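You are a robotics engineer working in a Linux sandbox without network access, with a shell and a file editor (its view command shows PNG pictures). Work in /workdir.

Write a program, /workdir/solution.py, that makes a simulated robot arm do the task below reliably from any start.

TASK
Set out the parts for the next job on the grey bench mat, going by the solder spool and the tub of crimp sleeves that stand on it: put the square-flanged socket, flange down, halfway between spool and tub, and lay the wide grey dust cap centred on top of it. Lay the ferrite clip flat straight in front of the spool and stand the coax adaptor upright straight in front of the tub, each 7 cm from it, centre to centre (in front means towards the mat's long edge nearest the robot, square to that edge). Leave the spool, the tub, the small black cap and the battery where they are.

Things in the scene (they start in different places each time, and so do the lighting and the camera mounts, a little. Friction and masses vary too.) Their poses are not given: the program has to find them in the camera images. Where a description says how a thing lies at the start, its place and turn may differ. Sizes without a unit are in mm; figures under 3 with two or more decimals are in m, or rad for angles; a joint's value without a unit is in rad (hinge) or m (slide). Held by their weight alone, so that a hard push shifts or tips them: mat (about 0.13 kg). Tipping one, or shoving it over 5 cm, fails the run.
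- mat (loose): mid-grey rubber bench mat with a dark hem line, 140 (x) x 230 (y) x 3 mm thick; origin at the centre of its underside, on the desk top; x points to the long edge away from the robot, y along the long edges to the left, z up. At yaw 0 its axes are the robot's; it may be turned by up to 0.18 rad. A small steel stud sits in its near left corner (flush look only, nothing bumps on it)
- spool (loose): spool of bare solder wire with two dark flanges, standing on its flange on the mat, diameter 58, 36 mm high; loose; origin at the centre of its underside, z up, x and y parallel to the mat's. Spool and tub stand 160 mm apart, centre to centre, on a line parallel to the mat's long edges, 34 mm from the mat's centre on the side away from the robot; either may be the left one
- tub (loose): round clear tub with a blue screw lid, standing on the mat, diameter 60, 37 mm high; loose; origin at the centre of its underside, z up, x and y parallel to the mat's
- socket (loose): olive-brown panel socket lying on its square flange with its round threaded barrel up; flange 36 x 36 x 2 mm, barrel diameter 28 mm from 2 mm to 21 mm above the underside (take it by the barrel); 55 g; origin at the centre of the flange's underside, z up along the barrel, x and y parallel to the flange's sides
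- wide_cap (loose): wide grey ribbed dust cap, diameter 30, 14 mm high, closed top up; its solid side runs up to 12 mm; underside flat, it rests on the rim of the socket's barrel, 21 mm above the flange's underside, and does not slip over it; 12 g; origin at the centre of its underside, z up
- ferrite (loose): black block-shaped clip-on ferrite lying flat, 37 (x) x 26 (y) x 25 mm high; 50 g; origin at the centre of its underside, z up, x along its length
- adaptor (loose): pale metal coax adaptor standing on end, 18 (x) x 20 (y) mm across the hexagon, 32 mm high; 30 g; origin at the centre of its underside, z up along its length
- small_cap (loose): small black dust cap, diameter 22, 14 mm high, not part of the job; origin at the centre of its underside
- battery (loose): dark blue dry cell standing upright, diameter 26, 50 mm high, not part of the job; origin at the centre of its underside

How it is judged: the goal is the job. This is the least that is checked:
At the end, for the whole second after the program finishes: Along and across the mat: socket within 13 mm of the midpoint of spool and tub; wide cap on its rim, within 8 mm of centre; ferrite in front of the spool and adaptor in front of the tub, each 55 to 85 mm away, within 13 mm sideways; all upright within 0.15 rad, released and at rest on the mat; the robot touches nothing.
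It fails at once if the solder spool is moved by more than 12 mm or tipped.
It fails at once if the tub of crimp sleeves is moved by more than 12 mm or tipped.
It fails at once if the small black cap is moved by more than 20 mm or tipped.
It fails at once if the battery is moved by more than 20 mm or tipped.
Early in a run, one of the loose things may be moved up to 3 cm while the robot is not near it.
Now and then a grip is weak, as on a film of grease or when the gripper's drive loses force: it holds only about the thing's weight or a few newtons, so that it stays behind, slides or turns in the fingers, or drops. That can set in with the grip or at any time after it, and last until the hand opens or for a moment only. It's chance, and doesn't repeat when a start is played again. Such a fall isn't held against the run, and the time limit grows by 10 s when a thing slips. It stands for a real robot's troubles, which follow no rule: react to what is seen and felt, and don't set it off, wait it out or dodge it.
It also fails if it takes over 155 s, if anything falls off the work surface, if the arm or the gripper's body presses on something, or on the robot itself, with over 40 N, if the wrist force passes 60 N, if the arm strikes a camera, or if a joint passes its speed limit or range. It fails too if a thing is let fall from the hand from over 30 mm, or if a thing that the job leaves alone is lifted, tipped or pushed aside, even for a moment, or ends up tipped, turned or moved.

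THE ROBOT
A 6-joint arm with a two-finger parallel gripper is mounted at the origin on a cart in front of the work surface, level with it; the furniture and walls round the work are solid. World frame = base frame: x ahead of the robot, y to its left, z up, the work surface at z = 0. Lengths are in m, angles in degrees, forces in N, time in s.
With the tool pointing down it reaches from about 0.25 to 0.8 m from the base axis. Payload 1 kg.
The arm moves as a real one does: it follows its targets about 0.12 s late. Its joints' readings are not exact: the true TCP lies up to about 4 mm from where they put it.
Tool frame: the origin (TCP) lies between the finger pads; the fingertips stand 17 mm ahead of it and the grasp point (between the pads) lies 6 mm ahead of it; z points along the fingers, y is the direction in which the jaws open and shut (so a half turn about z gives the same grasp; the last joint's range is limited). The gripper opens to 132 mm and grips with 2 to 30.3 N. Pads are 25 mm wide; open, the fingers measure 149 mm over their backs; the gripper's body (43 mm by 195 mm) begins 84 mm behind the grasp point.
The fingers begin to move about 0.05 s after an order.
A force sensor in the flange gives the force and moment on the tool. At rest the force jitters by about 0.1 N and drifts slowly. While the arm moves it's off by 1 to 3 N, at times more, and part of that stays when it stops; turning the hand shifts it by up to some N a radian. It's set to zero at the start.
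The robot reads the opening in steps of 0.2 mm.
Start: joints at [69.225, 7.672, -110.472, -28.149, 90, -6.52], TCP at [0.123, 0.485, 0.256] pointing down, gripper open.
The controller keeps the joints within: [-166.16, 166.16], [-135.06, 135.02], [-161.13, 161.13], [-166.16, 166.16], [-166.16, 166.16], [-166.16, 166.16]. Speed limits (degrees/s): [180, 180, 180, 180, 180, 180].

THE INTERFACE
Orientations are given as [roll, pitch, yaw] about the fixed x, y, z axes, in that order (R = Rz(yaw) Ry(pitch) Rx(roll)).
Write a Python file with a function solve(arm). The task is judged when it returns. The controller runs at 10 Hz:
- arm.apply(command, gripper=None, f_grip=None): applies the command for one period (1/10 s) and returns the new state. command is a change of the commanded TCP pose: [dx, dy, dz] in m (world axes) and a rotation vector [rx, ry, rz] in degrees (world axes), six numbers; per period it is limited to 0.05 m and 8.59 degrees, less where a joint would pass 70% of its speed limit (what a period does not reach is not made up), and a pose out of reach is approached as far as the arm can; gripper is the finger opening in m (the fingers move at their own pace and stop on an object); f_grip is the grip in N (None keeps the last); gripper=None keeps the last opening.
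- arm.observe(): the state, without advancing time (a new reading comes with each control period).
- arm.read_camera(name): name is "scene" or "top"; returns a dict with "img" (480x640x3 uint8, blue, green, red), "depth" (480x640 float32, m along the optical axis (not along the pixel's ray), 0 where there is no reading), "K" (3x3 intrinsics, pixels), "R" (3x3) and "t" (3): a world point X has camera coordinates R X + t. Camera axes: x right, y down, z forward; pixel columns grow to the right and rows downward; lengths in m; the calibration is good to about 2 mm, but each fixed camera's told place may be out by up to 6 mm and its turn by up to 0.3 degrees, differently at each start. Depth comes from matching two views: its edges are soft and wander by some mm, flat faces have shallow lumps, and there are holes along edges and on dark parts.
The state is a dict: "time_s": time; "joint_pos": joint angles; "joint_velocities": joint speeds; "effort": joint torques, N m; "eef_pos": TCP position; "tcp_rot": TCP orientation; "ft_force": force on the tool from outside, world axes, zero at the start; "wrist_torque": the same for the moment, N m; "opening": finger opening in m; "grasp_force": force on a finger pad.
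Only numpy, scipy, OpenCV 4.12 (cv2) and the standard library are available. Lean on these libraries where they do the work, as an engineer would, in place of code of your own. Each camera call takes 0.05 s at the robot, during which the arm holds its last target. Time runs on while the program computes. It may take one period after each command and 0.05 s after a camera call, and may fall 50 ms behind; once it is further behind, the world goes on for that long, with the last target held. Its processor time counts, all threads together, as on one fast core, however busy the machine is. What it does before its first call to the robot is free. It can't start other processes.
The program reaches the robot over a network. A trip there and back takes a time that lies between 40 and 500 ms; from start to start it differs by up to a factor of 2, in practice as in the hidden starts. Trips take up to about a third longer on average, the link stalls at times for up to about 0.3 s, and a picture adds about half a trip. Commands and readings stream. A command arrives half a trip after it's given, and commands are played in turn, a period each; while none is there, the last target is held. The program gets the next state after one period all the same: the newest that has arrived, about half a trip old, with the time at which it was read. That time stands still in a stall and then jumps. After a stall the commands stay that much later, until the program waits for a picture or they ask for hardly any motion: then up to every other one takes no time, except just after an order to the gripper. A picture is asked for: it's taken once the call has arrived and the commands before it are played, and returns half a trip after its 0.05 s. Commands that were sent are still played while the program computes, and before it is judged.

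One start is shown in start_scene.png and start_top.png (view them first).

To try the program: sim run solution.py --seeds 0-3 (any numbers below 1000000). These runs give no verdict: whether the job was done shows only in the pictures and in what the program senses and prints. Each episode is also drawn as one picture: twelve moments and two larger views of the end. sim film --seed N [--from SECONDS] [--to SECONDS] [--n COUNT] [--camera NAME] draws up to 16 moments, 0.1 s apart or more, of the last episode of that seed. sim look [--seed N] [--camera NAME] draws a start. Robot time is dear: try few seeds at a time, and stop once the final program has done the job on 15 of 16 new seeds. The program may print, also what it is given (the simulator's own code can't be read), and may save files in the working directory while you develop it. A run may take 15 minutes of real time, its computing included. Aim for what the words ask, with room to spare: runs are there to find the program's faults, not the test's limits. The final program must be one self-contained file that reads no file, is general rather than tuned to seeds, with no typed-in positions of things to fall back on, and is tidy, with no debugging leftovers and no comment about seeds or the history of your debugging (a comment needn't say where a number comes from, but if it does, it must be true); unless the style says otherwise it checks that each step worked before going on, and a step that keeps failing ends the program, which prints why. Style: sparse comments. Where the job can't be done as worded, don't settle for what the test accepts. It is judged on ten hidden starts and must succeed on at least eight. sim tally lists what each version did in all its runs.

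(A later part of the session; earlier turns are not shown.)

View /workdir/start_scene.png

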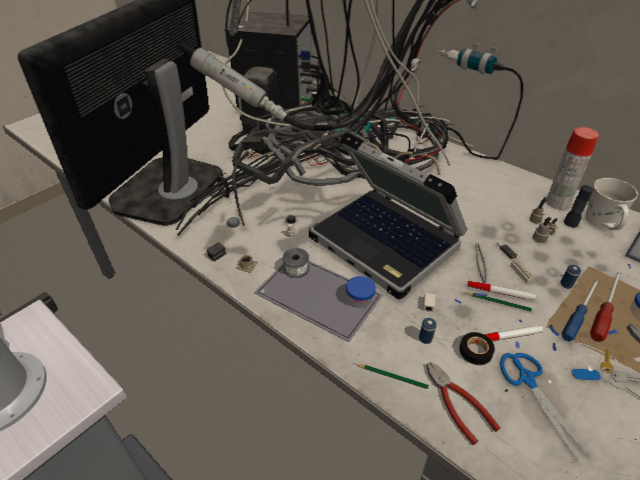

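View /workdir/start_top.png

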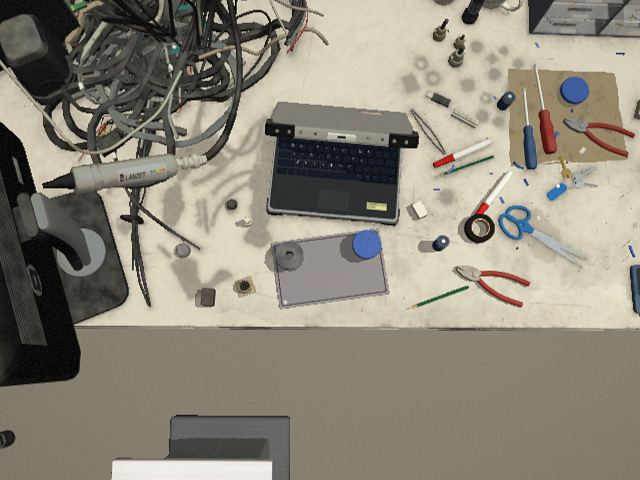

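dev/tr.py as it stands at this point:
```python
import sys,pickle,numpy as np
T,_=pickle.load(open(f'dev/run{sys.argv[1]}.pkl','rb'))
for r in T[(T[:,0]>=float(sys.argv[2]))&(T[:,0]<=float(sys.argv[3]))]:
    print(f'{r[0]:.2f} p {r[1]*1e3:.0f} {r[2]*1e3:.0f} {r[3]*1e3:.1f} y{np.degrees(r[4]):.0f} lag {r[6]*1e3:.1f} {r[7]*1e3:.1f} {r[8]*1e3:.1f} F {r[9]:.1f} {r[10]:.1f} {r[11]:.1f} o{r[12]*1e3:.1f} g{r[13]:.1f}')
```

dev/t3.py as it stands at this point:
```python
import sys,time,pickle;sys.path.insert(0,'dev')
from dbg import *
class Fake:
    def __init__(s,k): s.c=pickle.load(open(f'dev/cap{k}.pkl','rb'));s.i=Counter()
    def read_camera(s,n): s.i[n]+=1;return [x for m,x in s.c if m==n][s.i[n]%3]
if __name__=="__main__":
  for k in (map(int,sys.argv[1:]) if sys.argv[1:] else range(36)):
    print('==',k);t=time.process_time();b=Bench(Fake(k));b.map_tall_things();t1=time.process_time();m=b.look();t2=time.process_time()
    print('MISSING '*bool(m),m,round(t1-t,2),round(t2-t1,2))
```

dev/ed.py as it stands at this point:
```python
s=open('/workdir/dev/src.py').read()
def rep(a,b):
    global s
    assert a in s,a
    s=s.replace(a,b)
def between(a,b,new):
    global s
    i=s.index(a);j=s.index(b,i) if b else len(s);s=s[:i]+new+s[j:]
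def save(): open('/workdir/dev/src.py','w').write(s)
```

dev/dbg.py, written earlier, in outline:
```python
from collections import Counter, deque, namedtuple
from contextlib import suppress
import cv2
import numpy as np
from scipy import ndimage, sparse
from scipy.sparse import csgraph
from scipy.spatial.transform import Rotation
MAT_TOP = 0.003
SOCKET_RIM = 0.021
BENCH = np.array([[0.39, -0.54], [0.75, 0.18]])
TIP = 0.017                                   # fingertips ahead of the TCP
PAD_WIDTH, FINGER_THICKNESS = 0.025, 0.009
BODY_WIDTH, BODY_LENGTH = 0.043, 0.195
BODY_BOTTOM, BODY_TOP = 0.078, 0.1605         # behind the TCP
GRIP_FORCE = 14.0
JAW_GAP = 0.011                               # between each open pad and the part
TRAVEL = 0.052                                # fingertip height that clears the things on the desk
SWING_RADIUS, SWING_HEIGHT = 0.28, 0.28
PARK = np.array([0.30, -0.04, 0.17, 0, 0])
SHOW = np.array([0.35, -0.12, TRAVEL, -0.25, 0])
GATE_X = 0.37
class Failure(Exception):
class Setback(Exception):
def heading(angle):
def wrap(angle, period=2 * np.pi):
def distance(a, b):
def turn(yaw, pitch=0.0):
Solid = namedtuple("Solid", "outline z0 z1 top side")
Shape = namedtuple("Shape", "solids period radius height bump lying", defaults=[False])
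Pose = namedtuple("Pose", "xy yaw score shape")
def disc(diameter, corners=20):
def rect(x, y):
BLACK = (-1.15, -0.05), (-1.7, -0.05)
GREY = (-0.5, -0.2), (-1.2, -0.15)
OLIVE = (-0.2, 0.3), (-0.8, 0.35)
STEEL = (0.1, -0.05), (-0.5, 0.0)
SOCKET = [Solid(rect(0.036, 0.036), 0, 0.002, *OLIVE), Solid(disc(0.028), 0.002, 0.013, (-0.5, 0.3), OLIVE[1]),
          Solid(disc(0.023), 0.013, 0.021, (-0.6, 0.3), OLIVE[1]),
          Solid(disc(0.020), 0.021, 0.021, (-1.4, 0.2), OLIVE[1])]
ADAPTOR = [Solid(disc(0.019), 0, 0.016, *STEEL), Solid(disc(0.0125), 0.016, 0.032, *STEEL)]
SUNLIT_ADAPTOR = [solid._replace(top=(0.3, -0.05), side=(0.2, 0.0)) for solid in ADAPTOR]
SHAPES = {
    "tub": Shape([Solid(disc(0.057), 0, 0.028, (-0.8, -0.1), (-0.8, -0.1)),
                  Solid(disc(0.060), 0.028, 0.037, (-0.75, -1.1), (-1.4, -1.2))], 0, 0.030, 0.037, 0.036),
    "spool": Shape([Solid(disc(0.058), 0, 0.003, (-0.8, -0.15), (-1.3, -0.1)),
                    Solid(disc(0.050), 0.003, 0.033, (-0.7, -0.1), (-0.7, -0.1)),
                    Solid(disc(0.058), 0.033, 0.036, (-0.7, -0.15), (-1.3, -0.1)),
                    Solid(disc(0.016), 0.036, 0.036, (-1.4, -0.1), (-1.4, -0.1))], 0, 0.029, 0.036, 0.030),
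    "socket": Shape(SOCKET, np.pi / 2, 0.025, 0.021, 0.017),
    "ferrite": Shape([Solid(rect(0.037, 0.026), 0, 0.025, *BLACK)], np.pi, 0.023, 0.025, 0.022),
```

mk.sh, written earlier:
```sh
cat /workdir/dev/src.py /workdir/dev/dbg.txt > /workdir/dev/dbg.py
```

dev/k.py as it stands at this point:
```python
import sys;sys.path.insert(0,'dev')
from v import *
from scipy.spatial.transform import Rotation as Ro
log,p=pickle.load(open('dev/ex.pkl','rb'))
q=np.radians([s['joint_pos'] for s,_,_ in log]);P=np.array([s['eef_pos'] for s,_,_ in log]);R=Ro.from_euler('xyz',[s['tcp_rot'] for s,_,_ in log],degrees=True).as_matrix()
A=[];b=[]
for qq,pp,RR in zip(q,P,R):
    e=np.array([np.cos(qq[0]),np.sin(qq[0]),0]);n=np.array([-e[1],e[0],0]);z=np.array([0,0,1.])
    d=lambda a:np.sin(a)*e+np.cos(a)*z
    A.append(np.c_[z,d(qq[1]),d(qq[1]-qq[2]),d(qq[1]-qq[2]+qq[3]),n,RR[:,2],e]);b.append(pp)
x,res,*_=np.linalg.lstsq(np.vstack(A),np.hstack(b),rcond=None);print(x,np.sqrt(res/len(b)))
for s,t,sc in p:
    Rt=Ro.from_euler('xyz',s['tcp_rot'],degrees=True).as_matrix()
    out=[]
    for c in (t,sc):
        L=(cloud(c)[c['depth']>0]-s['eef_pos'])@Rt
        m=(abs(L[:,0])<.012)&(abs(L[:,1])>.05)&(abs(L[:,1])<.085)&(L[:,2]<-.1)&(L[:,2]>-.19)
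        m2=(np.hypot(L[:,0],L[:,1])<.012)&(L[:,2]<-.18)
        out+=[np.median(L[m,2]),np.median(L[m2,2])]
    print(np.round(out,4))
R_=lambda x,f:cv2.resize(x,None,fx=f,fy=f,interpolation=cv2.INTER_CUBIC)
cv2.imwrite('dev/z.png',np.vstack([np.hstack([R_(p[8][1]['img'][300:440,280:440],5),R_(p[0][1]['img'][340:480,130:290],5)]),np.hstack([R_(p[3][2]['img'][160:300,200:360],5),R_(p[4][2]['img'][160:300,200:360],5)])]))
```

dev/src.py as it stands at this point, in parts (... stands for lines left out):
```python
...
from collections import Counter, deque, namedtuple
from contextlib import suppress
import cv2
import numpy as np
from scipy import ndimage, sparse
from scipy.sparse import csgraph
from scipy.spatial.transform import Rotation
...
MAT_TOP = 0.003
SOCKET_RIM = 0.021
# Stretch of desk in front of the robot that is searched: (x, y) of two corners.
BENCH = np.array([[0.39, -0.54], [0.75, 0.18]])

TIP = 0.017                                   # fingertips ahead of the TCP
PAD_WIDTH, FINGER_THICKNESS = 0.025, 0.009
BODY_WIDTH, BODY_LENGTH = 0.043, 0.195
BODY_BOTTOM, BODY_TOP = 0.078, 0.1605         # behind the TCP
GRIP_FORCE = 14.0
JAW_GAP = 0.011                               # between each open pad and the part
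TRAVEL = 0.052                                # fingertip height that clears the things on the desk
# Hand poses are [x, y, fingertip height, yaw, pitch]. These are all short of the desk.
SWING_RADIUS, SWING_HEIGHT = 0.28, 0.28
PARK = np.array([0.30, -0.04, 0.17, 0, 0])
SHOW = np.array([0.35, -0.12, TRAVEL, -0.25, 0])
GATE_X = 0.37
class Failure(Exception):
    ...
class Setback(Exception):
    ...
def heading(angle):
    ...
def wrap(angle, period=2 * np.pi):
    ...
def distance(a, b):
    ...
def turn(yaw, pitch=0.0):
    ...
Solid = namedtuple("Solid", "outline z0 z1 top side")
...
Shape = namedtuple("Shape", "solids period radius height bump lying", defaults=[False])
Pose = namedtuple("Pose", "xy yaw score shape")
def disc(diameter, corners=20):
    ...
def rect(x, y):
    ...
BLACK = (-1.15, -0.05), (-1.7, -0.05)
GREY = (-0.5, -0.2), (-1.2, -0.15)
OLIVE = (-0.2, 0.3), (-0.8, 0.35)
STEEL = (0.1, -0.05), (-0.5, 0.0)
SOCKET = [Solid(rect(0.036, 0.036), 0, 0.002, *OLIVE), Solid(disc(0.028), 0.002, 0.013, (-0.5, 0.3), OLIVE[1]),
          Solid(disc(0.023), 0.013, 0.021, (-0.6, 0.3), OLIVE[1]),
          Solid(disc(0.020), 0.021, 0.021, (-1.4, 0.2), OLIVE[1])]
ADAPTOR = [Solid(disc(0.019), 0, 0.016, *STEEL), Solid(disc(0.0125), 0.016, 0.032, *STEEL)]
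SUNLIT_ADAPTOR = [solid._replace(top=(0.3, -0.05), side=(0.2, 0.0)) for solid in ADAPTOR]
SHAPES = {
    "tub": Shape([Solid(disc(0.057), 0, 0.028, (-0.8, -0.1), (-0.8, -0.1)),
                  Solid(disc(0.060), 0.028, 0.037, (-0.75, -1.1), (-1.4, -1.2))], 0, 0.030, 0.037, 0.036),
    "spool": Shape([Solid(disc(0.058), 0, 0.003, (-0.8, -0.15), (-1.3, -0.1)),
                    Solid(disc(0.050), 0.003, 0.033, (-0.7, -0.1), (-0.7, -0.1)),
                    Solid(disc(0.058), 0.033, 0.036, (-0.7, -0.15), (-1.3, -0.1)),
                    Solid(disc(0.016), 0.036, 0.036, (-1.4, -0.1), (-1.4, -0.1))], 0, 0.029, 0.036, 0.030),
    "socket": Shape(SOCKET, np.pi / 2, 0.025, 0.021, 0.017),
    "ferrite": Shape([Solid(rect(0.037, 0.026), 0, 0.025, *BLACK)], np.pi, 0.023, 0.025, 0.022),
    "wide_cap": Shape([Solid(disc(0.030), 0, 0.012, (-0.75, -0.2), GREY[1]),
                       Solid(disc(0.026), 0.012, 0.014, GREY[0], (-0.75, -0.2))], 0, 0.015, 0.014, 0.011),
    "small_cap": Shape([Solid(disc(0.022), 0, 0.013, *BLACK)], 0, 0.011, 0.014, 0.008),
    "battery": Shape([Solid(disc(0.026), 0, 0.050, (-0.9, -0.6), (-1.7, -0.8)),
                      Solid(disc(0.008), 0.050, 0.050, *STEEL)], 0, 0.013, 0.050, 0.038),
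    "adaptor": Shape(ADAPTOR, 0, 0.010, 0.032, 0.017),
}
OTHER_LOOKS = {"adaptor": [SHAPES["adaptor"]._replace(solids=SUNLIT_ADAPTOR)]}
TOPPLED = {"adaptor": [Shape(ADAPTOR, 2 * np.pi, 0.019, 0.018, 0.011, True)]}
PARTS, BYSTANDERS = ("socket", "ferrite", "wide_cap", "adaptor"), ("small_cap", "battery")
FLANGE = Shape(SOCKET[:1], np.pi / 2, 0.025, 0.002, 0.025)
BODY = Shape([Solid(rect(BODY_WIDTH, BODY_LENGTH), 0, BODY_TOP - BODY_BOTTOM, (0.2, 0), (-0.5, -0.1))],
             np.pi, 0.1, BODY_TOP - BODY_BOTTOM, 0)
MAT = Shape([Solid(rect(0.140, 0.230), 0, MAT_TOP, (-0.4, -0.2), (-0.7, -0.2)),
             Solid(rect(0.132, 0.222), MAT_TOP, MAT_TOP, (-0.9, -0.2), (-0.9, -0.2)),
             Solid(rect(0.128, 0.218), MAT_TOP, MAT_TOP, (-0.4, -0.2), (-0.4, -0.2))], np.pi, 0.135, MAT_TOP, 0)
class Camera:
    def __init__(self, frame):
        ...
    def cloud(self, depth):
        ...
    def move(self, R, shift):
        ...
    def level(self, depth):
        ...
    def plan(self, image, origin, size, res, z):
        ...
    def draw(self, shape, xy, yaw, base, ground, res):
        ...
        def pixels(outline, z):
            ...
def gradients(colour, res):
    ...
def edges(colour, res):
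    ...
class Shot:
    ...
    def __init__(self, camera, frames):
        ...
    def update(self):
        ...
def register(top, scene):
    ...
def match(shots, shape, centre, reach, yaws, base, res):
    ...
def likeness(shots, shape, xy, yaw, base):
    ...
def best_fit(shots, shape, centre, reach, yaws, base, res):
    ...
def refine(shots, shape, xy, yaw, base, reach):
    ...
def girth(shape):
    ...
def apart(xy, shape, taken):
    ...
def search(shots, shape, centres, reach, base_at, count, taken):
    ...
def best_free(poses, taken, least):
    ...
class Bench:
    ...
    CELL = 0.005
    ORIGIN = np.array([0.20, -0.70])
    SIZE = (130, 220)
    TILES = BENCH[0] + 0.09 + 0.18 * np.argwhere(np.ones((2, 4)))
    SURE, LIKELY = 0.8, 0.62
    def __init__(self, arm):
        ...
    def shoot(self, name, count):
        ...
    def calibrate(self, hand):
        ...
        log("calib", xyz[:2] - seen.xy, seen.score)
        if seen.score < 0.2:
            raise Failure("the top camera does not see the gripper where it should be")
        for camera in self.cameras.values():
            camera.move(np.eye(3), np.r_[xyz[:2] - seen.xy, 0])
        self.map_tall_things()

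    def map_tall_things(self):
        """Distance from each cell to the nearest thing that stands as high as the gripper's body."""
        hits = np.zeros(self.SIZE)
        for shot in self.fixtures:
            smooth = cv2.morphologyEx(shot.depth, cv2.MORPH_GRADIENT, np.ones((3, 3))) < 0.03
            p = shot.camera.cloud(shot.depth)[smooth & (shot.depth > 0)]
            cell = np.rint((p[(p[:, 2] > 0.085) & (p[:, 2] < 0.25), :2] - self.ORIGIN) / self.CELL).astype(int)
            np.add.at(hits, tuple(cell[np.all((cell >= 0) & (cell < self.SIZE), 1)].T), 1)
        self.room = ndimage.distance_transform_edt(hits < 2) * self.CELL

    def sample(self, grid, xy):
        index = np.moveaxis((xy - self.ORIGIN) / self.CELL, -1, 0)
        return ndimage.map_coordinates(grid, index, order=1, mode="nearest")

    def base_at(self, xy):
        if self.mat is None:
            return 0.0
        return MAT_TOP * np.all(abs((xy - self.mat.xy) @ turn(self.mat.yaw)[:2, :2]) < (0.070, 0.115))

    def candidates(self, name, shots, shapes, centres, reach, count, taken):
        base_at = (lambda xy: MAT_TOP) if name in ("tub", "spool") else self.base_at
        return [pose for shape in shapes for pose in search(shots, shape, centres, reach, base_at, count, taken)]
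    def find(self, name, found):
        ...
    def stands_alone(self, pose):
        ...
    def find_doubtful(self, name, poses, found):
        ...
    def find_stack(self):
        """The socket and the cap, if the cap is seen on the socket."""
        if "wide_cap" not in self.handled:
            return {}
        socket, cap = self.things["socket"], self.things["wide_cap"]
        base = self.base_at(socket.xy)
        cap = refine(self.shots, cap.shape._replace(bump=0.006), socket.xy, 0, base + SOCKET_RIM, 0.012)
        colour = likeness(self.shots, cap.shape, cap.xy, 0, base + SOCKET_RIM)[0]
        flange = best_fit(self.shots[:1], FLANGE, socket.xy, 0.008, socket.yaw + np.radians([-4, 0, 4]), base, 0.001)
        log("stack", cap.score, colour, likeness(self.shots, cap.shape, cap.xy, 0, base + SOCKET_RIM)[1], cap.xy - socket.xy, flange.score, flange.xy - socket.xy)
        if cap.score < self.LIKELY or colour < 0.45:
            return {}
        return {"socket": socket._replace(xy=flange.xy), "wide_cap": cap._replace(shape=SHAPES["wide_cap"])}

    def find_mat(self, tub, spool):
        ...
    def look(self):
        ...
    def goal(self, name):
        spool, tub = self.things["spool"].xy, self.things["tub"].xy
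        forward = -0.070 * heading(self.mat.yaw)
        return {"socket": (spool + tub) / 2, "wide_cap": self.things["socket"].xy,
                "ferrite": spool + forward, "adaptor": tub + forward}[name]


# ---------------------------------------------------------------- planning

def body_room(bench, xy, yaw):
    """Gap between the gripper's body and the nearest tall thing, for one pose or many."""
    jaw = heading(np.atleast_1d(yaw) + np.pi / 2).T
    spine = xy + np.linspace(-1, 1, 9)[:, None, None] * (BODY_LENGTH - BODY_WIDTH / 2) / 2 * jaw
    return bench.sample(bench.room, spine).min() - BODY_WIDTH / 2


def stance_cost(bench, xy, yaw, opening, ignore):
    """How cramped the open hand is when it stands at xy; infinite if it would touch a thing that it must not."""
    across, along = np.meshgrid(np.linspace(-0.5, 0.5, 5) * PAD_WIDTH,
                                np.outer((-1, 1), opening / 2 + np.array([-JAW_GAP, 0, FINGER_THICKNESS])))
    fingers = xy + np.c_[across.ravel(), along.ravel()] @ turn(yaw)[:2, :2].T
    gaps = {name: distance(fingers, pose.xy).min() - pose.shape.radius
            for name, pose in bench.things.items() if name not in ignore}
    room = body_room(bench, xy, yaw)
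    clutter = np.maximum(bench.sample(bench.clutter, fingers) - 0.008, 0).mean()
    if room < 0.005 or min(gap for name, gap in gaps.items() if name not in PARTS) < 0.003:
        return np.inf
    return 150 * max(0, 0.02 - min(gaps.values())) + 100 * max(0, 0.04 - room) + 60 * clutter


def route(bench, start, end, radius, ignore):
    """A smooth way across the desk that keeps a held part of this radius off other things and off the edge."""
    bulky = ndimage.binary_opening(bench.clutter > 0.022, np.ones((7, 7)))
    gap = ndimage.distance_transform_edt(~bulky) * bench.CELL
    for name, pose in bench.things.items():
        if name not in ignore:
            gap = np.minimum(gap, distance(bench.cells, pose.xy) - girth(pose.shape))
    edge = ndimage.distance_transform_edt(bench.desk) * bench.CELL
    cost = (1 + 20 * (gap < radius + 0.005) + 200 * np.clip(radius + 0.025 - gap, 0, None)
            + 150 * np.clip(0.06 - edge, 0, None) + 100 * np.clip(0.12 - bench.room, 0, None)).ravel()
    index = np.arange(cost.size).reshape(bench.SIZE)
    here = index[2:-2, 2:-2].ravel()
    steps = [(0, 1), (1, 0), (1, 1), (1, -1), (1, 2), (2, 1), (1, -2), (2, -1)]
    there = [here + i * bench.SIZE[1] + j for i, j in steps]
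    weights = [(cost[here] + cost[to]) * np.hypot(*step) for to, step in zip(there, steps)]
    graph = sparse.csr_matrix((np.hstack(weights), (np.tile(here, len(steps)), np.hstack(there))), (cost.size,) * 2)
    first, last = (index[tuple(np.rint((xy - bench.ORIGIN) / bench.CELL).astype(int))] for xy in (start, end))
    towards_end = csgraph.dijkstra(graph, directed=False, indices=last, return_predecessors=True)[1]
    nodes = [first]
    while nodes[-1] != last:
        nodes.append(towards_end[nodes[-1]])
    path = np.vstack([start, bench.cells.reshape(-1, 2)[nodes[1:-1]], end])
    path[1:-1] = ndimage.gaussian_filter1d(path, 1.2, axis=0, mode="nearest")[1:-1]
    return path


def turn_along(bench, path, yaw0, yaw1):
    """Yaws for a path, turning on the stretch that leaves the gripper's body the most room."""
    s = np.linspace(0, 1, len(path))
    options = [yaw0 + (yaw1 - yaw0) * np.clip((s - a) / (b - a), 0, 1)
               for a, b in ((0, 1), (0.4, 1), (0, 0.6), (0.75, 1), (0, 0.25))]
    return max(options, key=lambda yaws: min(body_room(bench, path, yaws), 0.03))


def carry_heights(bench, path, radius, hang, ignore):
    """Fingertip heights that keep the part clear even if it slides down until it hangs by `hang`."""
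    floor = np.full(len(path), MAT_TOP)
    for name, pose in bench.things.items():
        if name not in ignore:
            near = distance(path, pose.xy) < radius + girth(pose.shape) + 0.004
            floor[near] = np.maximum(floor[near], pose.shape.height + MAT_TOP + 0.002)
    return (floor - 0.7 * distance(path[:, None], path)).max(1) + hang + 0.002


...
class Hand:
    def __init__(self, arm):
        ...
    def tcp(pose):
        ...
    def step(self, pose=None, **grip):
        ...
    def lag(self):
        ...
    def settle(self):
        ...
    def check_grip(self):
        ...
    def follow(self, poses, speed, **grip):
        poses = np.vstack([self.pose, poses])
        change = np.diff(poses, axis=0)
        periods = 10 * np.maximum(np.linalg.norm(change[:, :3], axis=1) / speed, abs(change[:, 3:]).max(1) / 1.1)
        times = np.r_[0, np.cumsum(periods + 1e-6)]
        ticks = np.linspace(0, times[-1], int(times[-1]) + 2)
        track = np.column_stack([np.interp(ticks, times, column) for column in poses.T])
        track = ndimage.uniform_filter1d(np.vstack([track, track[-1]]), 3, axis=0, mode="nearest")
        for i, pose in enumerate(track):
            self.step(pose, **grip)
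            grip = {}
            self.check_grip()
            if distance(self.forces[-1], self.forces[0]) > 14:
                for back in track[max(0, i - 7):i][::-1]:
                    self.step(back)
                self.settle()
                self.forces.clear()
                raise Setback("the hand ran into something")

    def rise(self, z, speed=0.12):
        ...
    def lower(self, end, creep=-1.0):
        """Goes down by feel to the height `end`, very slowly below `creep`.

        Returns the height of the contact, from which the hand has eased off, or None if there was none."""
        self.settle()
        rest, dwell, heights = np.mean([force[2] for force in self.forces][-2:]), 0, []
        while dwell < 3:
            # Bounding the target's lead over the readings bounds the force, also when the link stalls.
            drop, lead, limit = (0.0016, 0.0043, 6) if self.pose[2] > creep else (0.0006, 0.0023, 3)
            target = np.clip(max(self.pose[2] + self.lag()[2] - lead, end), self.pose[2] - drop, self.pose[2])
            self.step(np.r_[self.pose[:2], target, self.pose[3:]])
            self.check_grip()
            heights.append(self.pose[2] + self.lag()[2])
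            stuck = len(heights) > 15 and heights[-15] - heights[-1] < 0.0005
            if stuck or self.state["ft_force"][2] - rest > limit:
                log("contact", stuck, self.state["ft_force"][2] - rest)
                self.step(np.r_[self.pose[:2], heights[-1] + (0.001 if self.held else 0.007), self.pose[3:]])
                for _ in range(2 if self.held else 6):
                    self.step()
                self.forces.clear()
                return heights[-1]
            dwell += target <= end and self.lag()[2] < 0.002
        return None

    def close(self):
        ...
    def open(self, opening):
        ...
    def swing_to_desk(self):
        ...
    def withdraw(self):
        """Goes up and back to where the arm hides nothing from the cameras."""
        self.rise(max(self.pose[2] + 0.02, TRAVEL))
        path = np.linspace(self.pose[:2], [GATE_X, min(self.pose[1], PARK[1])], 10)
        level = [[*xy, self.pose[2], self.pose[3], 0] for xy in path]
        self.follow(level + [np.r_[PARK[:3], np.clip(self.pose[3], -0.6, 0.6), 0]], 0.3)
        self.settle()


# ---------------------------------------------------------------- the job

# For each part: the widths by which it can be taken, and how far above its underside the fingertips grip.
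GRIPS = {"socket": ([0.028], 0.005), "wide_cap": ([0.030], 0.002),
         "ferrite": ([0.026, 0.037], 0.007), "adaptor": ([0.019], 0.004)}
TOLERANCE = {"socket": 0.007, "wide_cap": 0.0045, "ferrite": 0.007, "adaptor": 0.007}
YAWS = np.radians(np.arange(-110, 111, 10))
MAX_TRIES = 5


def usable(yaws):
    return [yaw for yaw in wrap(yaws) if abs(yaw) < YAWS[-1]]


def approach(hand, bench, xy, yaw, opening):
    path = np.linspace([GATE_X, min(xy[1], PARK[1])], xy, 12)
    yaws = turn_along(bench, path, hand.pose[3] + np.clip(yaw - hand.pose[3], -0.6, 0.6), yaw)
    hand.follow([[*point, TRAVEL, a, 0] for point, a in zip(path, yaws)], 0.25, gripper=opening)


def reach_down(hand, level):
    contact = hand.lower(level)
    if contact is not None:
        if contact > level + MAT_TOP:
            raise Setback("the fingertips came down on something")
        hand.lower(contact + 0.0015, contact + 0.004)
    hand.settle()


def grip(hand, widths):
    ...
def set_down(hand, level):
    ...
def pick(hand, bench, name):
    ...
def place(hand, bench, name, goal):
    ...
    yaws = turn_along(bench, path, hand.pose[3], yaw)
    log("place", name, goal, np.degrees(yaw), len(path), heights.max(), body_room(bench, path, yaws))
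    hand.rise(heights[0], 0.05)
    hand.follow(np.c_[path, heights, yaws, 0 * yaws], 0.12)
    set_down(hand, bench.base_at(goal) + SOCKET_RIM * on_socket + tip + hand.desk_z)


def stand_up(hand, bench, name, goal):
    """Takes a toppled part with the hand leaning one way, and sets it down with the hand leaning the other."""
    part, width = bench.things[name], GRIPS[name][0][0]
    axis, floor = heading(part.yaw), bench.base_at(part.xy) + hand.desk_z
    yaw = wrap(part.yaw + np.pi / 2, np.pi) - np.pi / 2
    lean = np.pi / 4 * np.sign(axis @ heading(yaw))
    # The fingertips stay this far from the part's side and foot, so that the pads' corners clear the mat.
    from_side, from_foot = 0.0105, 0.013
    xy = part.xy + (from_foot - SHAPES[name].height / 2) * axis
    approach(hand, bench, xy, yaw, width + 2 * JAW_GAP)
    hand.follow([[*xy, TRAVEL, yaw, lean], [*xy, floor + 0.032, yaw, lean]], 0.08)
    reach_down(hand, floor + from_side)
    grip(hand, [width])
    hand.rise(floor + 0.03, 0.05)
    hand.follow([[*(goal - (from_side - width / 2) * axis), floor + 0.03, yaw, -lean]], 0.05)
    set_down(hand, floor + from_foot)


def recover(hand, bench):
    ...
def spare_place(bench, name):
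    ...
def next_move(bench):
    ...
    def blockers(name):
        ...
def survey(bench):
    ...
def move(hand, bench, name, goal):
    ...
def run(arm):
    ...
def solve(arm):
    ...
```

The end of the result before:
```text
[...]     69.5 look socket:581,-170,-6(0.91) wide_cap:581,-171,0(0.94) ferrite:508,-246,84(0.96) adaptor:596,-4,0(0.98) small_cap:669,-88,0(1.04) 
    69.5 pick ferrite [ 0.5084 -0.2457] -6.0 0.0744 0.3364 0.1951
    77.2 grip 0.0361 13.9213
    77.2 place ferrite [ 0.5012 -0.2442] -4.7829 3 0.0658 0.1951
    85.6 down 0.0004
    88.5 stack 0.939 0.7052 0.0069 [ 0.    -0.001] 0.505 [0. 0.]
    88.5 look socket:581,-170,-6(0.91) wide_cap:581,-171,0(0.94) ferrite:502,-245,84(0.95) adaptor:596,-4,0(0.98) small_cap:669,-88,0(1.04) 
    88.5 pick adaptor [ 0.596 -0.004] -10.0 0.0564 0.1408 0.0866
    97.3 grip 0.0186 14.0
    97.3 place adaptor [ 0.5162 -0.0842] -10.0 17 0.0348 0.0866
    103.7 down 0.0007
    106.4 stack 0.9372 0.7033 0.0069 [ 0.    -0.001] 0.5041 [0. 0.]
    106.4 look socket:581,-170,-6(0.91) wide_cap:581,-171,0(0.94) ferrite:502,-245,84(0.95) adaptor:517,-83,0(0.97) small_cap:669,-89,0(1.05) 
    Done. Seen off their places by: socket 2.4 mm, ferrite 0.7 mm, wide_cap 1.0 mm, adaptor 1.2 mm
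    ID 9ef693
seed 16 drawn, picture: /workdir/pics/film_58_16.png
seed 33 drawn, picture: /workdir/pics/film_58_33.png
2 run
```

```bash
cd /workdir; python dev/tr.py 16 11.3 13 | cut -c1-70; cat > dev/t7.py <<'E'
import sys;sys.path.insert(0,'dev')
from t3 import *
from scipy.spatial import cKDTree
b=Bench(Fake(16));P=[]
for s in b.shots:
    ok=(cv2.morphologyEx(s.depth,cv2.MORPH_GRADIENT,np.ones((5,5)))<.04)&(s.depth>0)
    p=s.points[ok]+[.002,.005,0];P.append(p[(p[:,2]>.085)&(p[:,0]<.85)&(p[:,0]>.5)&(p[:,1]>-.13)&(p[:,1]<.17)])
im=np.full((900,1800,3),255,np.uint8)
for p,c in zip(P,((255,0,0),(0,0,255))):
    for x,y,z in p:
        cv2.circle(im,(int((.17-y)*2000),int((.85-x)*2000)),1,c);cv2.circle(im,(600+int((.17-y)*2000),int((.45-z)*2000)),1,c)
        if -.05<y<0: cv2.circle(im,(1200+int((x-.55)*2000),int((.45-z)*2000)),1,c)
for k in range(0,900,100): cv2.line(im,(0,k),(1800,k),(200,)*3);cv2.putText(im,f'x{.85-k/2000:.2f} z{.45-k/2000:.2f}',(0,k),0,.5,0)
for k in range(0,1800,100): cv2.line(im,(k,0),(k,900),(200,)*3);cv2.putText(im,f'y{.17-k%600/2000:.2f}' if k<1200 else f'x{.55+(k-1200)/2000:.2f}',(k,890),0,.5,0)
cv2.imwrite('dev/z.png',im)
E
python dev/t7.py; sim film --seed 16 --from 11.5 --to 12.5 --n 4
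```

View /workdir/dev/z.png

View /workdir/pics/film_58_16.png

```text
11.38 p 432 -36 52.0 y-30 lag -54.3 -2.6 7.6 F -5.4 5.4 -1.3 o63.4 g0.
11.47 p 457 -35 52.0 y-30 lag -56.9 -3.3 2.2 F -3.6 5.0 -1.4 o63.4 g0.
11.57 p 482 -33 52.0 y-30 lag -56.8 -3.6 1.6 F -3.6 4.7 0.2 o63.4 g0.0
11.68 p 507 -32 52.0 y-30 lag -56.2 -3.6 2.5 F -4.4 4.2 -0.3 o63.4 g0.
11.77 p 532 -30 52.0 y-30 lag -58.1 -3.7 2.8 F -3.5 4.2 -0.5 o63.4 g0.
11.87 p 556 -29 52.0 y-30 lag -58.2 -3.6 2.9 F -3.4 4.3 0.4 o63.4 g0.0
11.97 p 581 -27 52.0 y-30 lag -58.2 -3.6 2.9 F -4.1 5.1 -0.5 o63.4 g0.
12.07 p 606 -26 52.0 y-30 lag -58.2 -3.6 3.0 F -4.2 6.0 0.4 o63.4 g0.0
12.17 p 631 -24 52.0 y-30 lag -58.2 -3.5 3.1 F -4.6 5.1 -0.1 o63.4 g0.
12.27 p 648 -23 52.0 y-30 lag -50.0 -3.0 3.2 F -4.2 5.7 0.5 o63.4 g0.0
12.36 p 656 -23 52.0 y-30 lag -35.5 -2.1 3.3 F -4.0 4.3 0.6 o63.4 g0.0
picture: /workdir/pics/part_0_16.png
```

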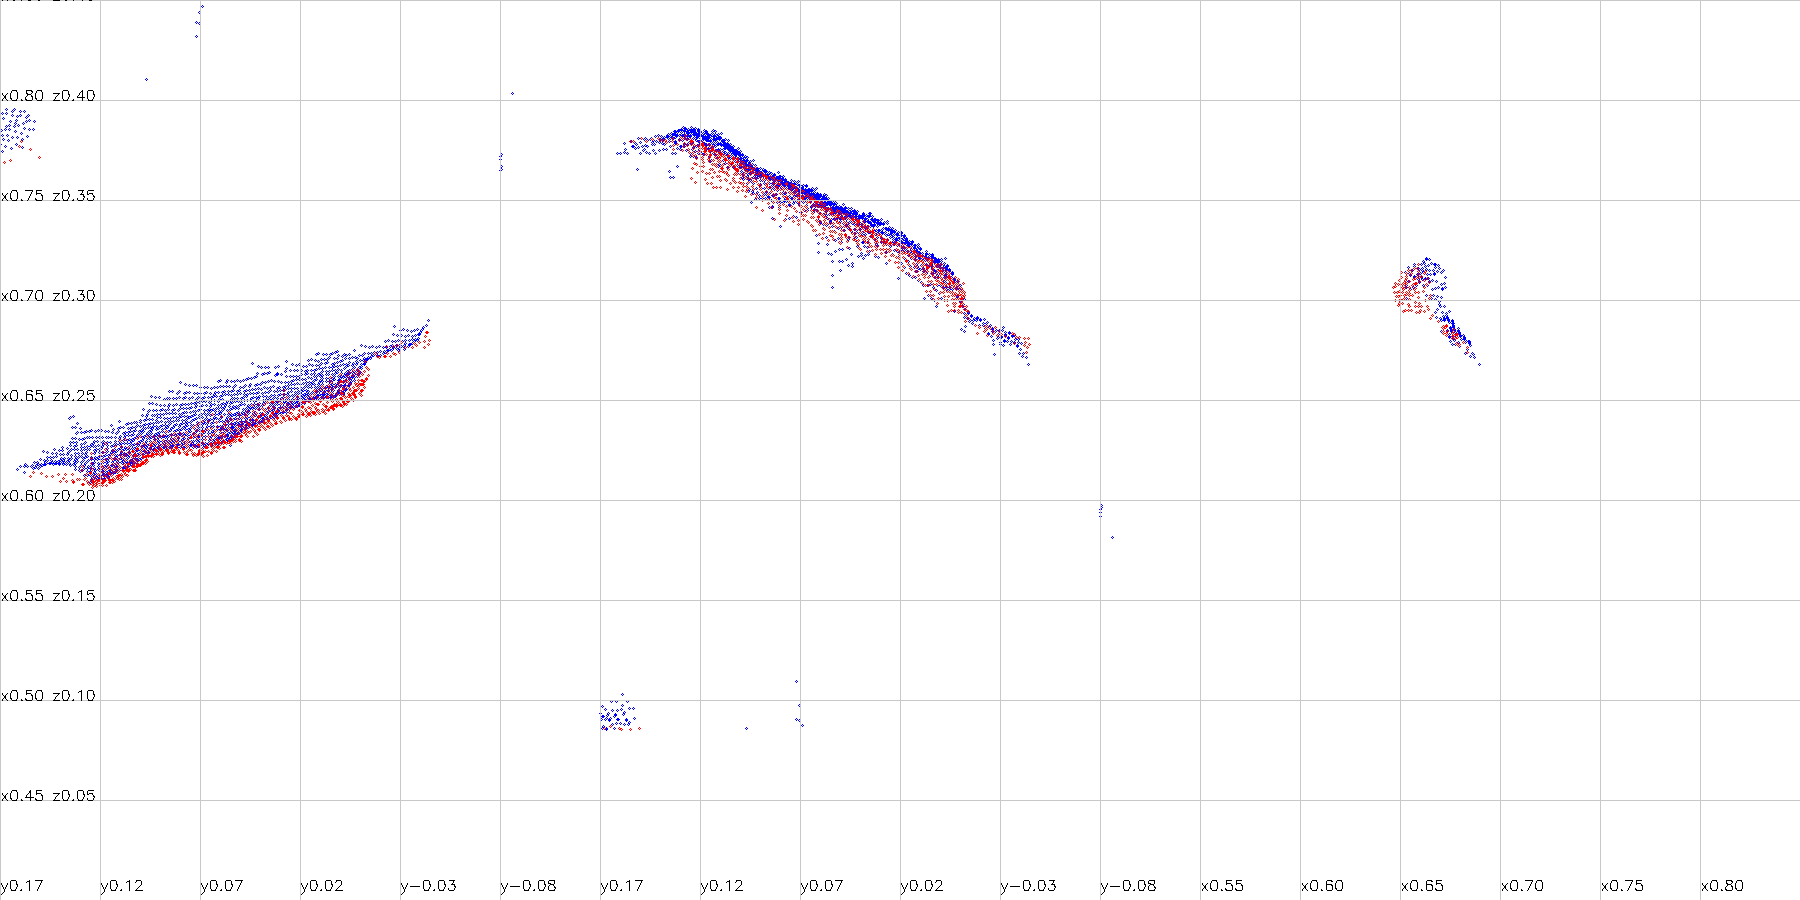

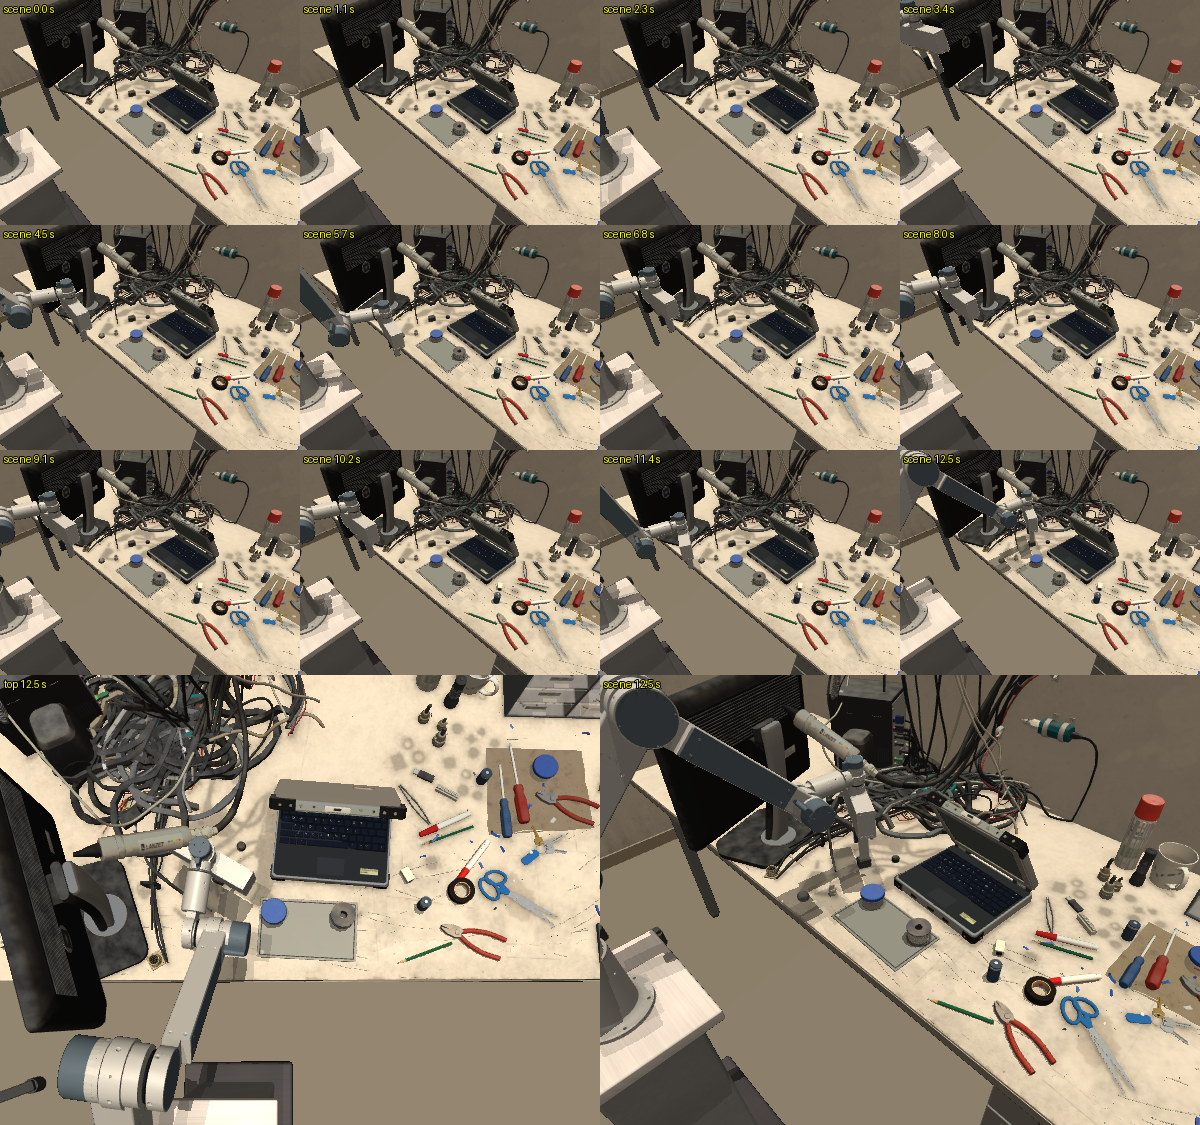

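```bash
cd /workdir/dev; python - <<'E'
from ed import *
rep("from scipy.spatial.transform","from scipy.spatial import cKDTree\nfrom scipy.spatial.transform")
rep('''GRIP_FORCE =''','''# Spheres that cover the gripper's body and the wrist: x, y, height over the fingertips, radius.
HULL = np.array([[0, y, z, 0.028] for y in np.linspace(-0.082, 0.082, 9) for z in (0.112, 0.136, 0.161)]
                + [[0, 0, z, 0.033] for z in (0.19, 0.215, 0.237)])
GRIP_FORCE =''')
between('    def map_tall_things','    def sample(','''    def map_tall_things(self):
        """Maps what stands or hangs as high as the gripper's body, from the pictures taken at the start."""
        points = []
        for shot in self.fixtures:
            smooth = cv2.morphologyEx(shot.depth, cv2.MORPH_GRADIENT, np.ones((3, 3))) < 0.022
            # A surface is given some thickness behind what is seen of it.
            points += [shot.camera.cloud(shot.depth + behind)[smooth & (shot.depth > 0)] for behind in (0, 0.015)]
        points = np.vstack(points)
        cells = np.rint((points - [*self.ORIGIN, 0]) / self.CELL).astype(int)
        cells = cells[np.all((cells >= (0, 0, 17)) & (cells < (*self.SIZE, 80)), 1)]
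        filled = np.zeros((*self.SIZE, 80), np.float32)
        filled[tuple(cells.T)] = 1
        filled = (filled > 0) & (ndimage.uniform_filter(filled, 5) * 125 > 5.5)
        self.tall = cKDTree(np.argwhere(filled) * self.CELL + [*self.ORIGIN, 0])
        self.room = ndimage.distance_transform_edt(~filled.any(2)) * self.CELL

''')
between('def body_room(','    gaps = {name','''def headroom(bench, poses):
    """Least gap between the gripper's body or the wrist and any tall thing, over some hand poses."""
    poses = np.array(poses)
    R = Rotation.from_euler("ZY", poses[:, 3:]).as_matrix()
    centres = poses[:, None, :3] + HULL[:, :3] @ R.transpose(0, 2, 1)
    return (bench.tall.query(centres, distance_upper_bound=0.1)[0] - HULL[:, 3]).min()


def droop(lean):
    """How far the pads' lower corners are below the middle of the fingertips."""
    return PAD_WIDTH / 2 * abs(np.sin(lean))


def stance_cost(bench, xy, yaw, lean, opening, ignore):
    """How cramped the open hand is when it stands at xy; infinite if it would touch a thing that it must not."""
    across, along = np.meshgrid(np.linspace(-0.5, 0.5, 5)[:, None] * PAD_WIDTH + [0, 0.035 * np.tan(lean)],
                                np.outer((-1, 1), opening / 2 + np.array([-JAW_GAP, 0, FINGER_THICKNESS])))
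    fingers = xy + np.c_[across.ravel(), along.ravel()] @ turn(yaw)[:2, :2].T
''')
rep("    room = body_room(bench, xy, yaw)\n","    room = headroom(bench, [[*xy, z, yaw, lean] for z in (0.005, 0.03, TRAVEL + 0.005)])\n")
rep("100 * max(0, 0.04 - room) + 60","150 * max(0, 0.03 - room) + 60")
between('def turn_along(','def carry_heights','''def turn_along(bench, path, heights, leans, yaw0, yaw1):
    """Hand poses for a path, turning on the stretch that leaves the most room."""
    s = np.linspace(0, 1, len(path))
    options = [np.c_[path, heights + 0 * s, yaw0 + (yaw1 - yaw0) * np.clip((s - a) / (b - a), 0, 1), leans + 0 * s]
               for a, b in ((0, 1), (0.4, 1), (0, 0.6), (0.75, 1), (0, 0.25))]
    poses = max(options, key=lambda poses: min(headroom(bench, poses), 0.025))
    log("way", headroom(bench, poses))
    if headroom(bench, poses) < 0.003:
        raise Setback("the way is too narrow for the hand")
    return poses


def way_in(xy, lean):
    """The straight way from the desk's edge to xy. The lean grows along it, since near the base there is no room."""
    path = np.linspace([GATE_X, min(xy[1], PARK[1])], xy, 12)
    gone = distance(path, path[0])
    return path, lean * np.clip(gone / np.clip(gone[-1], 1e-6, 0.16), 0, 1)


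''')
between('        self.rise(max(self.pose[2] + 0.02','        self.settle()\n\n\n# ---','''        self.rise(max(self.pose[2] + 0.005, TRAVEL))
        level = [[*xy, *self.pose[2:4], lean] for xy, lean in zip(*way_in(self.pose[:2], self.pose[4]))]
        self.follow(level[::-1] + [np.r_[PARK[:3], np.clip(self.pose[3], -0.6, 0.6), 0]], 0.3)
''')
between('def approach(','def reach_down','''def approach(hand, bench, xy, yaw, lean, opening):
    path, leans = way_in(xy, lean)
    first_yaw = hand.pose[3] + np.clip(yaw - hand.pose[3], -0.6, 0.6)
    hand.follow(turn_along(bench, path, TRAVEL, leans, first_yaw, yaw), 0.25, gripper=opening)


''')
between('def pick(','def stand_up','''def choose_grasp(bench, name, ignore):
    """Yaw, lean and opening. The hand leans only to keep its wrist off things overhead."""
    part, widths = bench.things[name], GRIPS[name][0]
    options = [(yaw, widths[0]) for yaw in YAWS]
    if part.shape.lying or len(widths) > 1:
        options = [(yaw, width) for k, width in enumerate(widths)
                   for yaw in usable(part.yaw + k * np.pi / 2 + np.array([0, np.pi]))]
    # The jaws open wider where there is room, in case the part is not quite where it was seen.
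    cost, *grasp = min((stance_cost(bench, part.xy, yaw, lean, width + 2 * gap, ignore) + 0.5 * (gap == JAW_GAP)
                        + 0.3 * abs(yaw - bench.mat.yaw) + 5 * abs(lean) + 30 * (width - widths[0]),
                        yaw, lean, width + 2 * gap)
                       for yaw, width in options for lean in LEANS for gap in (JAW_GAP, 1.7 * JAW_GAP))
    log("pick", name, part.xy, np.degrees(grasp[:2]), grasp[2], cost)
    if np.isinf(cost):
        raise Setback("there is no room for the hand round it")
    return grasp


def pick(hand, bench, name):
    part, (widths, tip) = bench.things[name], GRIPS[name]
    on_socket = name == "wide_cap" and bench.capped
    yaw, lean, opening = choose_grasp(bench, name, [name, "socket"] if on_socket else [name])
    approach(hand, bench, part.xy, yaw, lean, opening)
    base = bench.base_at(part.xy) + SOCKET_RIM * on_socket + droop(lean)
    hand.rise(min(TRAVEL, base + hand.desk_z + part.shape.height + 0.006))
    if not hand.desk_felt:
        z = hand.lower(base - 0.007, base + 0.004)
        log("touch", z)
        if z is None or z > base + 0.006:
            raise Setback("the fingertips did not find the desk beside it")
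        hand.desk_z, hand.desk_felt = z - base, True
    reach_down(hand, base + hand.desk_z + tip)
    grip(hand, widths)


def place(hand, bench, name, goal):
    part, (start_yaw, lean) = bench.things[name], hand.pose[3:]
    on_socket = name == "wide_cap" and distance(goal, bench.things["socket"].xy) < 0.01
    ignore = [name, "socket"] if on_socket else [name]
    # A part with straight sides is set down square to the mat, a toppled one along it.
    square = start_yaw + bench.mat.yaw - part.yaw + np.arange(4) * np.pi / 2
    yaws = usable(square[1::2] if part.shape.lying else square) if part.shape.period else [start_yaw, *YAWS]
    cost, yaw = min((stance_cost(bench, goal, yaw, lean, hand.held + 1.5 * JAW_GAP, ignore)
                     + 0.3 * abs(yaw - start_yaw), yaw) for yaw in yaws)
    if np.isinf(cost):
        raise Setback("there is no room for the hand at its place")

    radius = max(part.shape.radius, np.hypot(hand.held / 2 + FINGER_THICKNESS, PAD_WIDTH / 2))
    path = route(bench, hand.pose[:2], goal, radius, ignore)
    zero = hand.desk_z + droop(lean)
    heights = zero + carry_heights(bench, path, radius, part.shape.height, [name])
    log("place", name, goal, np.degrees(yaw), len(path), heights.max())
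    poses = turn_along(bench, path, heights, lean, start_yaw, yaw)
    hand.rise(heights[0], 0.05)
    hand.follow(poses, 0.12)
    set_down(hand, zero + bench.base_at(goal) + SOCKET_RIM * on_socket + GRIPS[name][1])


''')
rep("approach(hand, bench, xy, yaw, width + 2 * JAW_GAP)","approach(hand, bench, xy, yaw, 0, width + 2 * JAW_GAP)")
rep("MAX_TRIES = 5","LEANS = np.radians([0, -12, 12, -22, 22])\nMAX_TRIES = 5")
between('        colour = likeness(self.shots, cap.shape','        flange =','')
between('        log("stack"','            return {}\n        return {"socket"','''        log("stack", cap.score, cap.xy - socket.xy, flange.xy - socket.xy)
        if cap.score < 0.45:
''')
rep("100 * np.clip(0.12 - bench.room, 0, None)","100 * np.clip(0.1 - bench.room, 0, None)")
save()
E
cd ..; sh dev/mk.sh; cat > dev/t8.py <<'E'
import sys;sys.path.insert(0,'dev')
import dbg
from t3 import *
from multiprocessing import Pool
class H:
    desk_z=0;held=.028
    def follow(s,p,*a,**k): s.pose=np.array(p[-1]);s.room=min(s.room,headroom(s.b,p));s.top=np.max(np.array(p)[:,2])
    def rise(s,*a):pass
dbg.set_down=lambda *a:0
def f(k):
    dbg.log=lambda *a:0
    b=Bench(Fake(k));t=time.process_time();b.map_tall_things();t=time.process_time()-t;b.look();o=f'{k} {t:.1f}s'
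    rs=np.random.RandomState(k)
    for _ in range(4):
        n,g=next_move(b);h=H();h.b=b;h.pose=PARK.copy();h.room=1;xy=b.things[n].xy
        try:
            yaw,lean,op=choose_grasp(b,n,[n]);approach(h,b,xy,yaw,lean,op);r=h.room;h.room=1;place(h,b,n,g)
            o+=f' | {n[:4]} {xy[0]*1e3:.0f},{xy[1]*1e3:.0f} y{np.degrees(yaw):.0f} l{np.degrees(lean):.0f} r{min(r,.099)*1e3:.0f}/{min(h.room,.099)*1e3:.0f} z{h.top*1e3:.0f}'
        except Setback as e: o+=f' | {n} {xy} {e}'
        b.things[n]=b.things[n]._replace(xy=g);b.capped|=n=='wide_cap'
    return o
print('\n'.join(Pool(4).map(f,range(36))))
E
OMP_NUM_THREADS=1 python dev/t8.py
```

```text
0 0.2s | sock 575,-52 y-10 l0 r60/67 z26 | wide 488,-42 y-10 l0 r99/99 z42 | ferr 492,58 y30 l0 r47/48 z30 | adap 574,126 y50 l-12 r37/37 z40
1 0.2s | sock 471,-70 y10 l0 r99/99 z26 | wide 560,-84 y20 l0 r99/99 z42 | ferr 539,16 y39 l0 r72/99 z30 | adap 450,37 y10 l0 r59/59 z37
2 0.2s | sock 458,50 y-40 l0 r56/47 z26 | wide 473,-12 y-10 l0 r99/99 z42 | ferr 545,98 y75 l0 r47/50 z30 | adap 596,-107 y-10 l0 r56/63 z37
3 0.3s | ferr 573,-50 y27 l0 r54/60 z30 | sock 532,98 y50 l0 r29/29 z26 | wide 486,9 y40 l0 r99/99 z42 | adap 484,-60 y0 l0 r99/99 z37
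4 0.2s | sock 483,-131 y0 l0 r99/99 z26 | ferr 540,-91 y0 l0 r99/99 z30 | wide 487,23 y-10 l0 r65/67 z42 | adap 592,-24 y-10 l0 r30/35 z37
5 0.3s | sock 569,-80 y20 l0 r99/99 z26 | wide 589,-8 y0 l0 r28/44 z42 | adap 456,43 y0 l0 r50/51 z37 | ferr 489,-52 y12 l0 r99/99 z30
6 0.2s | sock 461,-144 y0 l0 r99/99 z26 | adap 578,-129 y0 l0 r99/99 z37 | wide 499,98 y70 l0 r38/41 z42 | ferr 567,-12 y24 l0 r51/59 z30
7 0.2s | sock 577,6 y-10 l0 r38/50 z26 | ferr 472,22 y69 l0 r99/99 z30 | wide 457,87 y-30 l0 r34/32 z42 | adap 566,-99 y-10 l0 r99/99 z37
8 0.2s | sock 492,-39 y10 l0 r99/99 z26 | wide 447,-87 y10 l0 r99/99 z42 | adap 576,-7 y10 l0 r38/43 z37 | ferr 455,97 y-30 l0 r22/22 z30
9 0.2s | sock 538,-15 y10 l0 r99/99 z26 | wide 491,-73 y10 l0 r99/99 z42 | adap 669,-54 y10 l-12 r32/34 z40 | ferr 461,17 y45 l0 r99/99 z30
10 0.2s | sock 464,-77 y-10 l0 r99/67 z26 | wide 544,-58 y-10 l0 r99/99 z42 | ferr 447,97 y-78 l0 r48/51 z30 | adap 529,62 y10 l0 r30/31 z37
11 0.2s | adap 535,1 y-10 l0 r99/99 z37 | sock 446,32 y-10 l0 r71/71 z26 | wide 455,-82 y-10 l0 r99/99 z42 | ferr 562,-79 y-12 l0 r99/99 z30
12 0.2s | sock 460,-110 y-10 l0 r99/71 z26 | ferr 592,-36 y-45 l0 r37/45 z30 | wide 485,79 y0 l0 r35/36 z42 | adap 588,65 y20 l-12 r38/39 z40
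13 0.2s | ferr 485,-77 y0 l0 r99/99 z30 | sock 588,-17 y40 l0 r39/50 z26 | wide 473,85 y-20 l0 r34/34 z42 | adap 575,-77 y0 l0 r99/99 z37
14 0.2s | adap 454,-66 y50 l0 r99/99 z37 | sock 510,112 y70 l0 r38/39 z26 | wide 469,-15 y10 l0 r99/99 z42 | ferr 547,17 y18 l0 r63/71 z30
15 0.2s | sock 508,-106 y-10 l0 r99/99 z26 | wide 446,-51 y-10 l0 r99/99 z42 | adap 574,-8 y-10 l0 r45/49 z37 | ferr 458,40 y33 l0 r56/58 z30
16 0.2s | ferr 654,-28 y-30 l-22 r40/47 z35 | sock 457,91 y-70 l0 r35/37 z26 | wide 458,-15 y0 l0 r99/99 z42 | adap 520,-55 y0 l0 r99/99 z37
17 0.2s | adap 655,-56 y0 l-12 r34/37 z40 | sock 501,-4 y20 l0 r99/66 z26 | wide 445,21 y0 l0 r99/99 z42 | ferr 464,-65 y39 l0 r99/99 z30
18 0.2s | adap 524,-9 y-10 l0 r99/99 z37 | sock 561,79 y-50 l0 r40/43 z26 | wide 454,85 y-30 l0 r38/35 z42 | ferr 450,-25 y24 l0 r99/99 z30
19 0.2s | sock 518,-130 y-10 l0 r99/99 z26 | adap 443,-50 y-10 l0 r99/99 z37 | wide 458,75 y-10 l0 r40/40 z42 | ferr 546,103 y45 l0 r40/41 z30
20 0.2s | sock 552,-95 y0 l0 r99/99 z26 | wide 454,-90 y0 l0 r99/99 z42 | adap 539,-1 y0 l0 r71/99 z37 | ferr 457,25 y18 l0 r59/62 z30
21 0.2s | adap 461,-53 y-10 l0 r99/99 z37 | sock 571,40 y-10 l0 r43/48 z26 | wide 474,46 y-10 l0 r68/68 z42 | ferr 553,-77 y-12 l0 r99/99 z30
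22 0.2s | adap 440,-4 y0 l0 r99/99 z37 | sock 532,72 y-50 l0 r31/36 z64 | wide 488,-68 y0 l0 r99/99 z42 | ferr 578,19 y33 l0 r34/43 z30
23 0.2s | ferr 467,-68 y33 l0 r99/99 z30 | sock 481,29 y-10 l0 r64/68 z26 | wide 595,13 y0 l-12 r57/57 z45 | adap 550,-48 y-10 l0 r99/99 z37
24 0.2s | sock 493,-129 y-10 l0 r99/99 z26 | wide 461,-59 y40 l0 r99/99 z42 | ferr 457,23 y-33 l0 r99/99 z30 | adap 544,-86 y0 l0 r99/99 z37
25 0.2s | ferr 439,-69 y-12 l0 r99/99 z30 | sock 588,-23 y0 l0 r31/38 z26 | wide 455,12 y0 l0 r99/99 z42 | adap 571,68 y-30 l0 r34/37 z37
26 0.1s | adap 470,-62 y0 l0 r99/99 z37 | sock 583,-44 y0 l0 r43/52 z26 | wide 552,104 y-80 l0 r43/48 z42 | ferr 445,82 y-54 l0 r43/39 z30
27 0.2s | sock 500,-29 y0 l0 r99/99 z26 | ferr 623,8 y36 l-12 r39/48 z33 | wide 461,86 y-30 l0 r30/25 z42 | adap 564,-13 y0 l0 r53/57 z37
28 0.2s | ferr 447,-39 y-15 l0 r99/99 z30 | sock 597,-30 y40 l0 r36/44 z26 | wide 605,28 y-10 l-12 r50/53 z45 | adap 498,49 y-10 l0 r49/50 z37
29 0.2s | sock 484,-33 y-40 l0 r99/99 z26 | wide 645,-33 y10 l-12 r34/44 z45 | ferr 461,29 y9 l0 r65/65 z30 | adap 571,33 y0 l0 r36/42 z37
30 0.2s | sock 622,-6 y0 l-12 r39/49 z29 | wide 435,-10 y30 l0 r99/99 z42 | adap 452,48 y0 l0 r47/48 z37 | ferr 551,84 y-81 l0 r47/58 z30
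31 0.2s | sock 472,-161 y0 l0 r99/99 z26 | wide 456,-65 y0 l0 r99/99 z42 | ferr 530,-4 y36 l0 r99/99 z30 | adap 652,-45 y0 l-12 r42/46 z40
32 0.2s | sock 451,-49 y70 l0 r99/67 z26 | adap 500,-12 y0 l0 r99/99 z37 | wide 563,35 y0 l0 r45/54 z42 | ferr 454,-110 y9 l0 r99/99 z30
33 0.2s | sock 549,34 y0 l0 r42/42 z26 | wide 439,-50 y0 l0 r99/99 z42 | ferr 477,94 y-63 l0 r27/27 z30 | adap 597,-3 y-10 l-12 r99/99 z40
34 0.2s | adap 511,-75 y40 l0 r99/99 z37 | sock 454,82 y-30 l0 r34/30 z26 | wide 443,-108 y0 l0 r99/99 z42 | ferr 527,-3 y-30 l0 r99/99 z30
35 0.2s | adap 450,-3 y10 l0 r99/99 z37 | sock 446,91 y-40 l0 r35/35 z26 | wide 600,-38 y10 l0 r30/42 z42 | ferr 523,97 y42 l0 r27/29 z30
```

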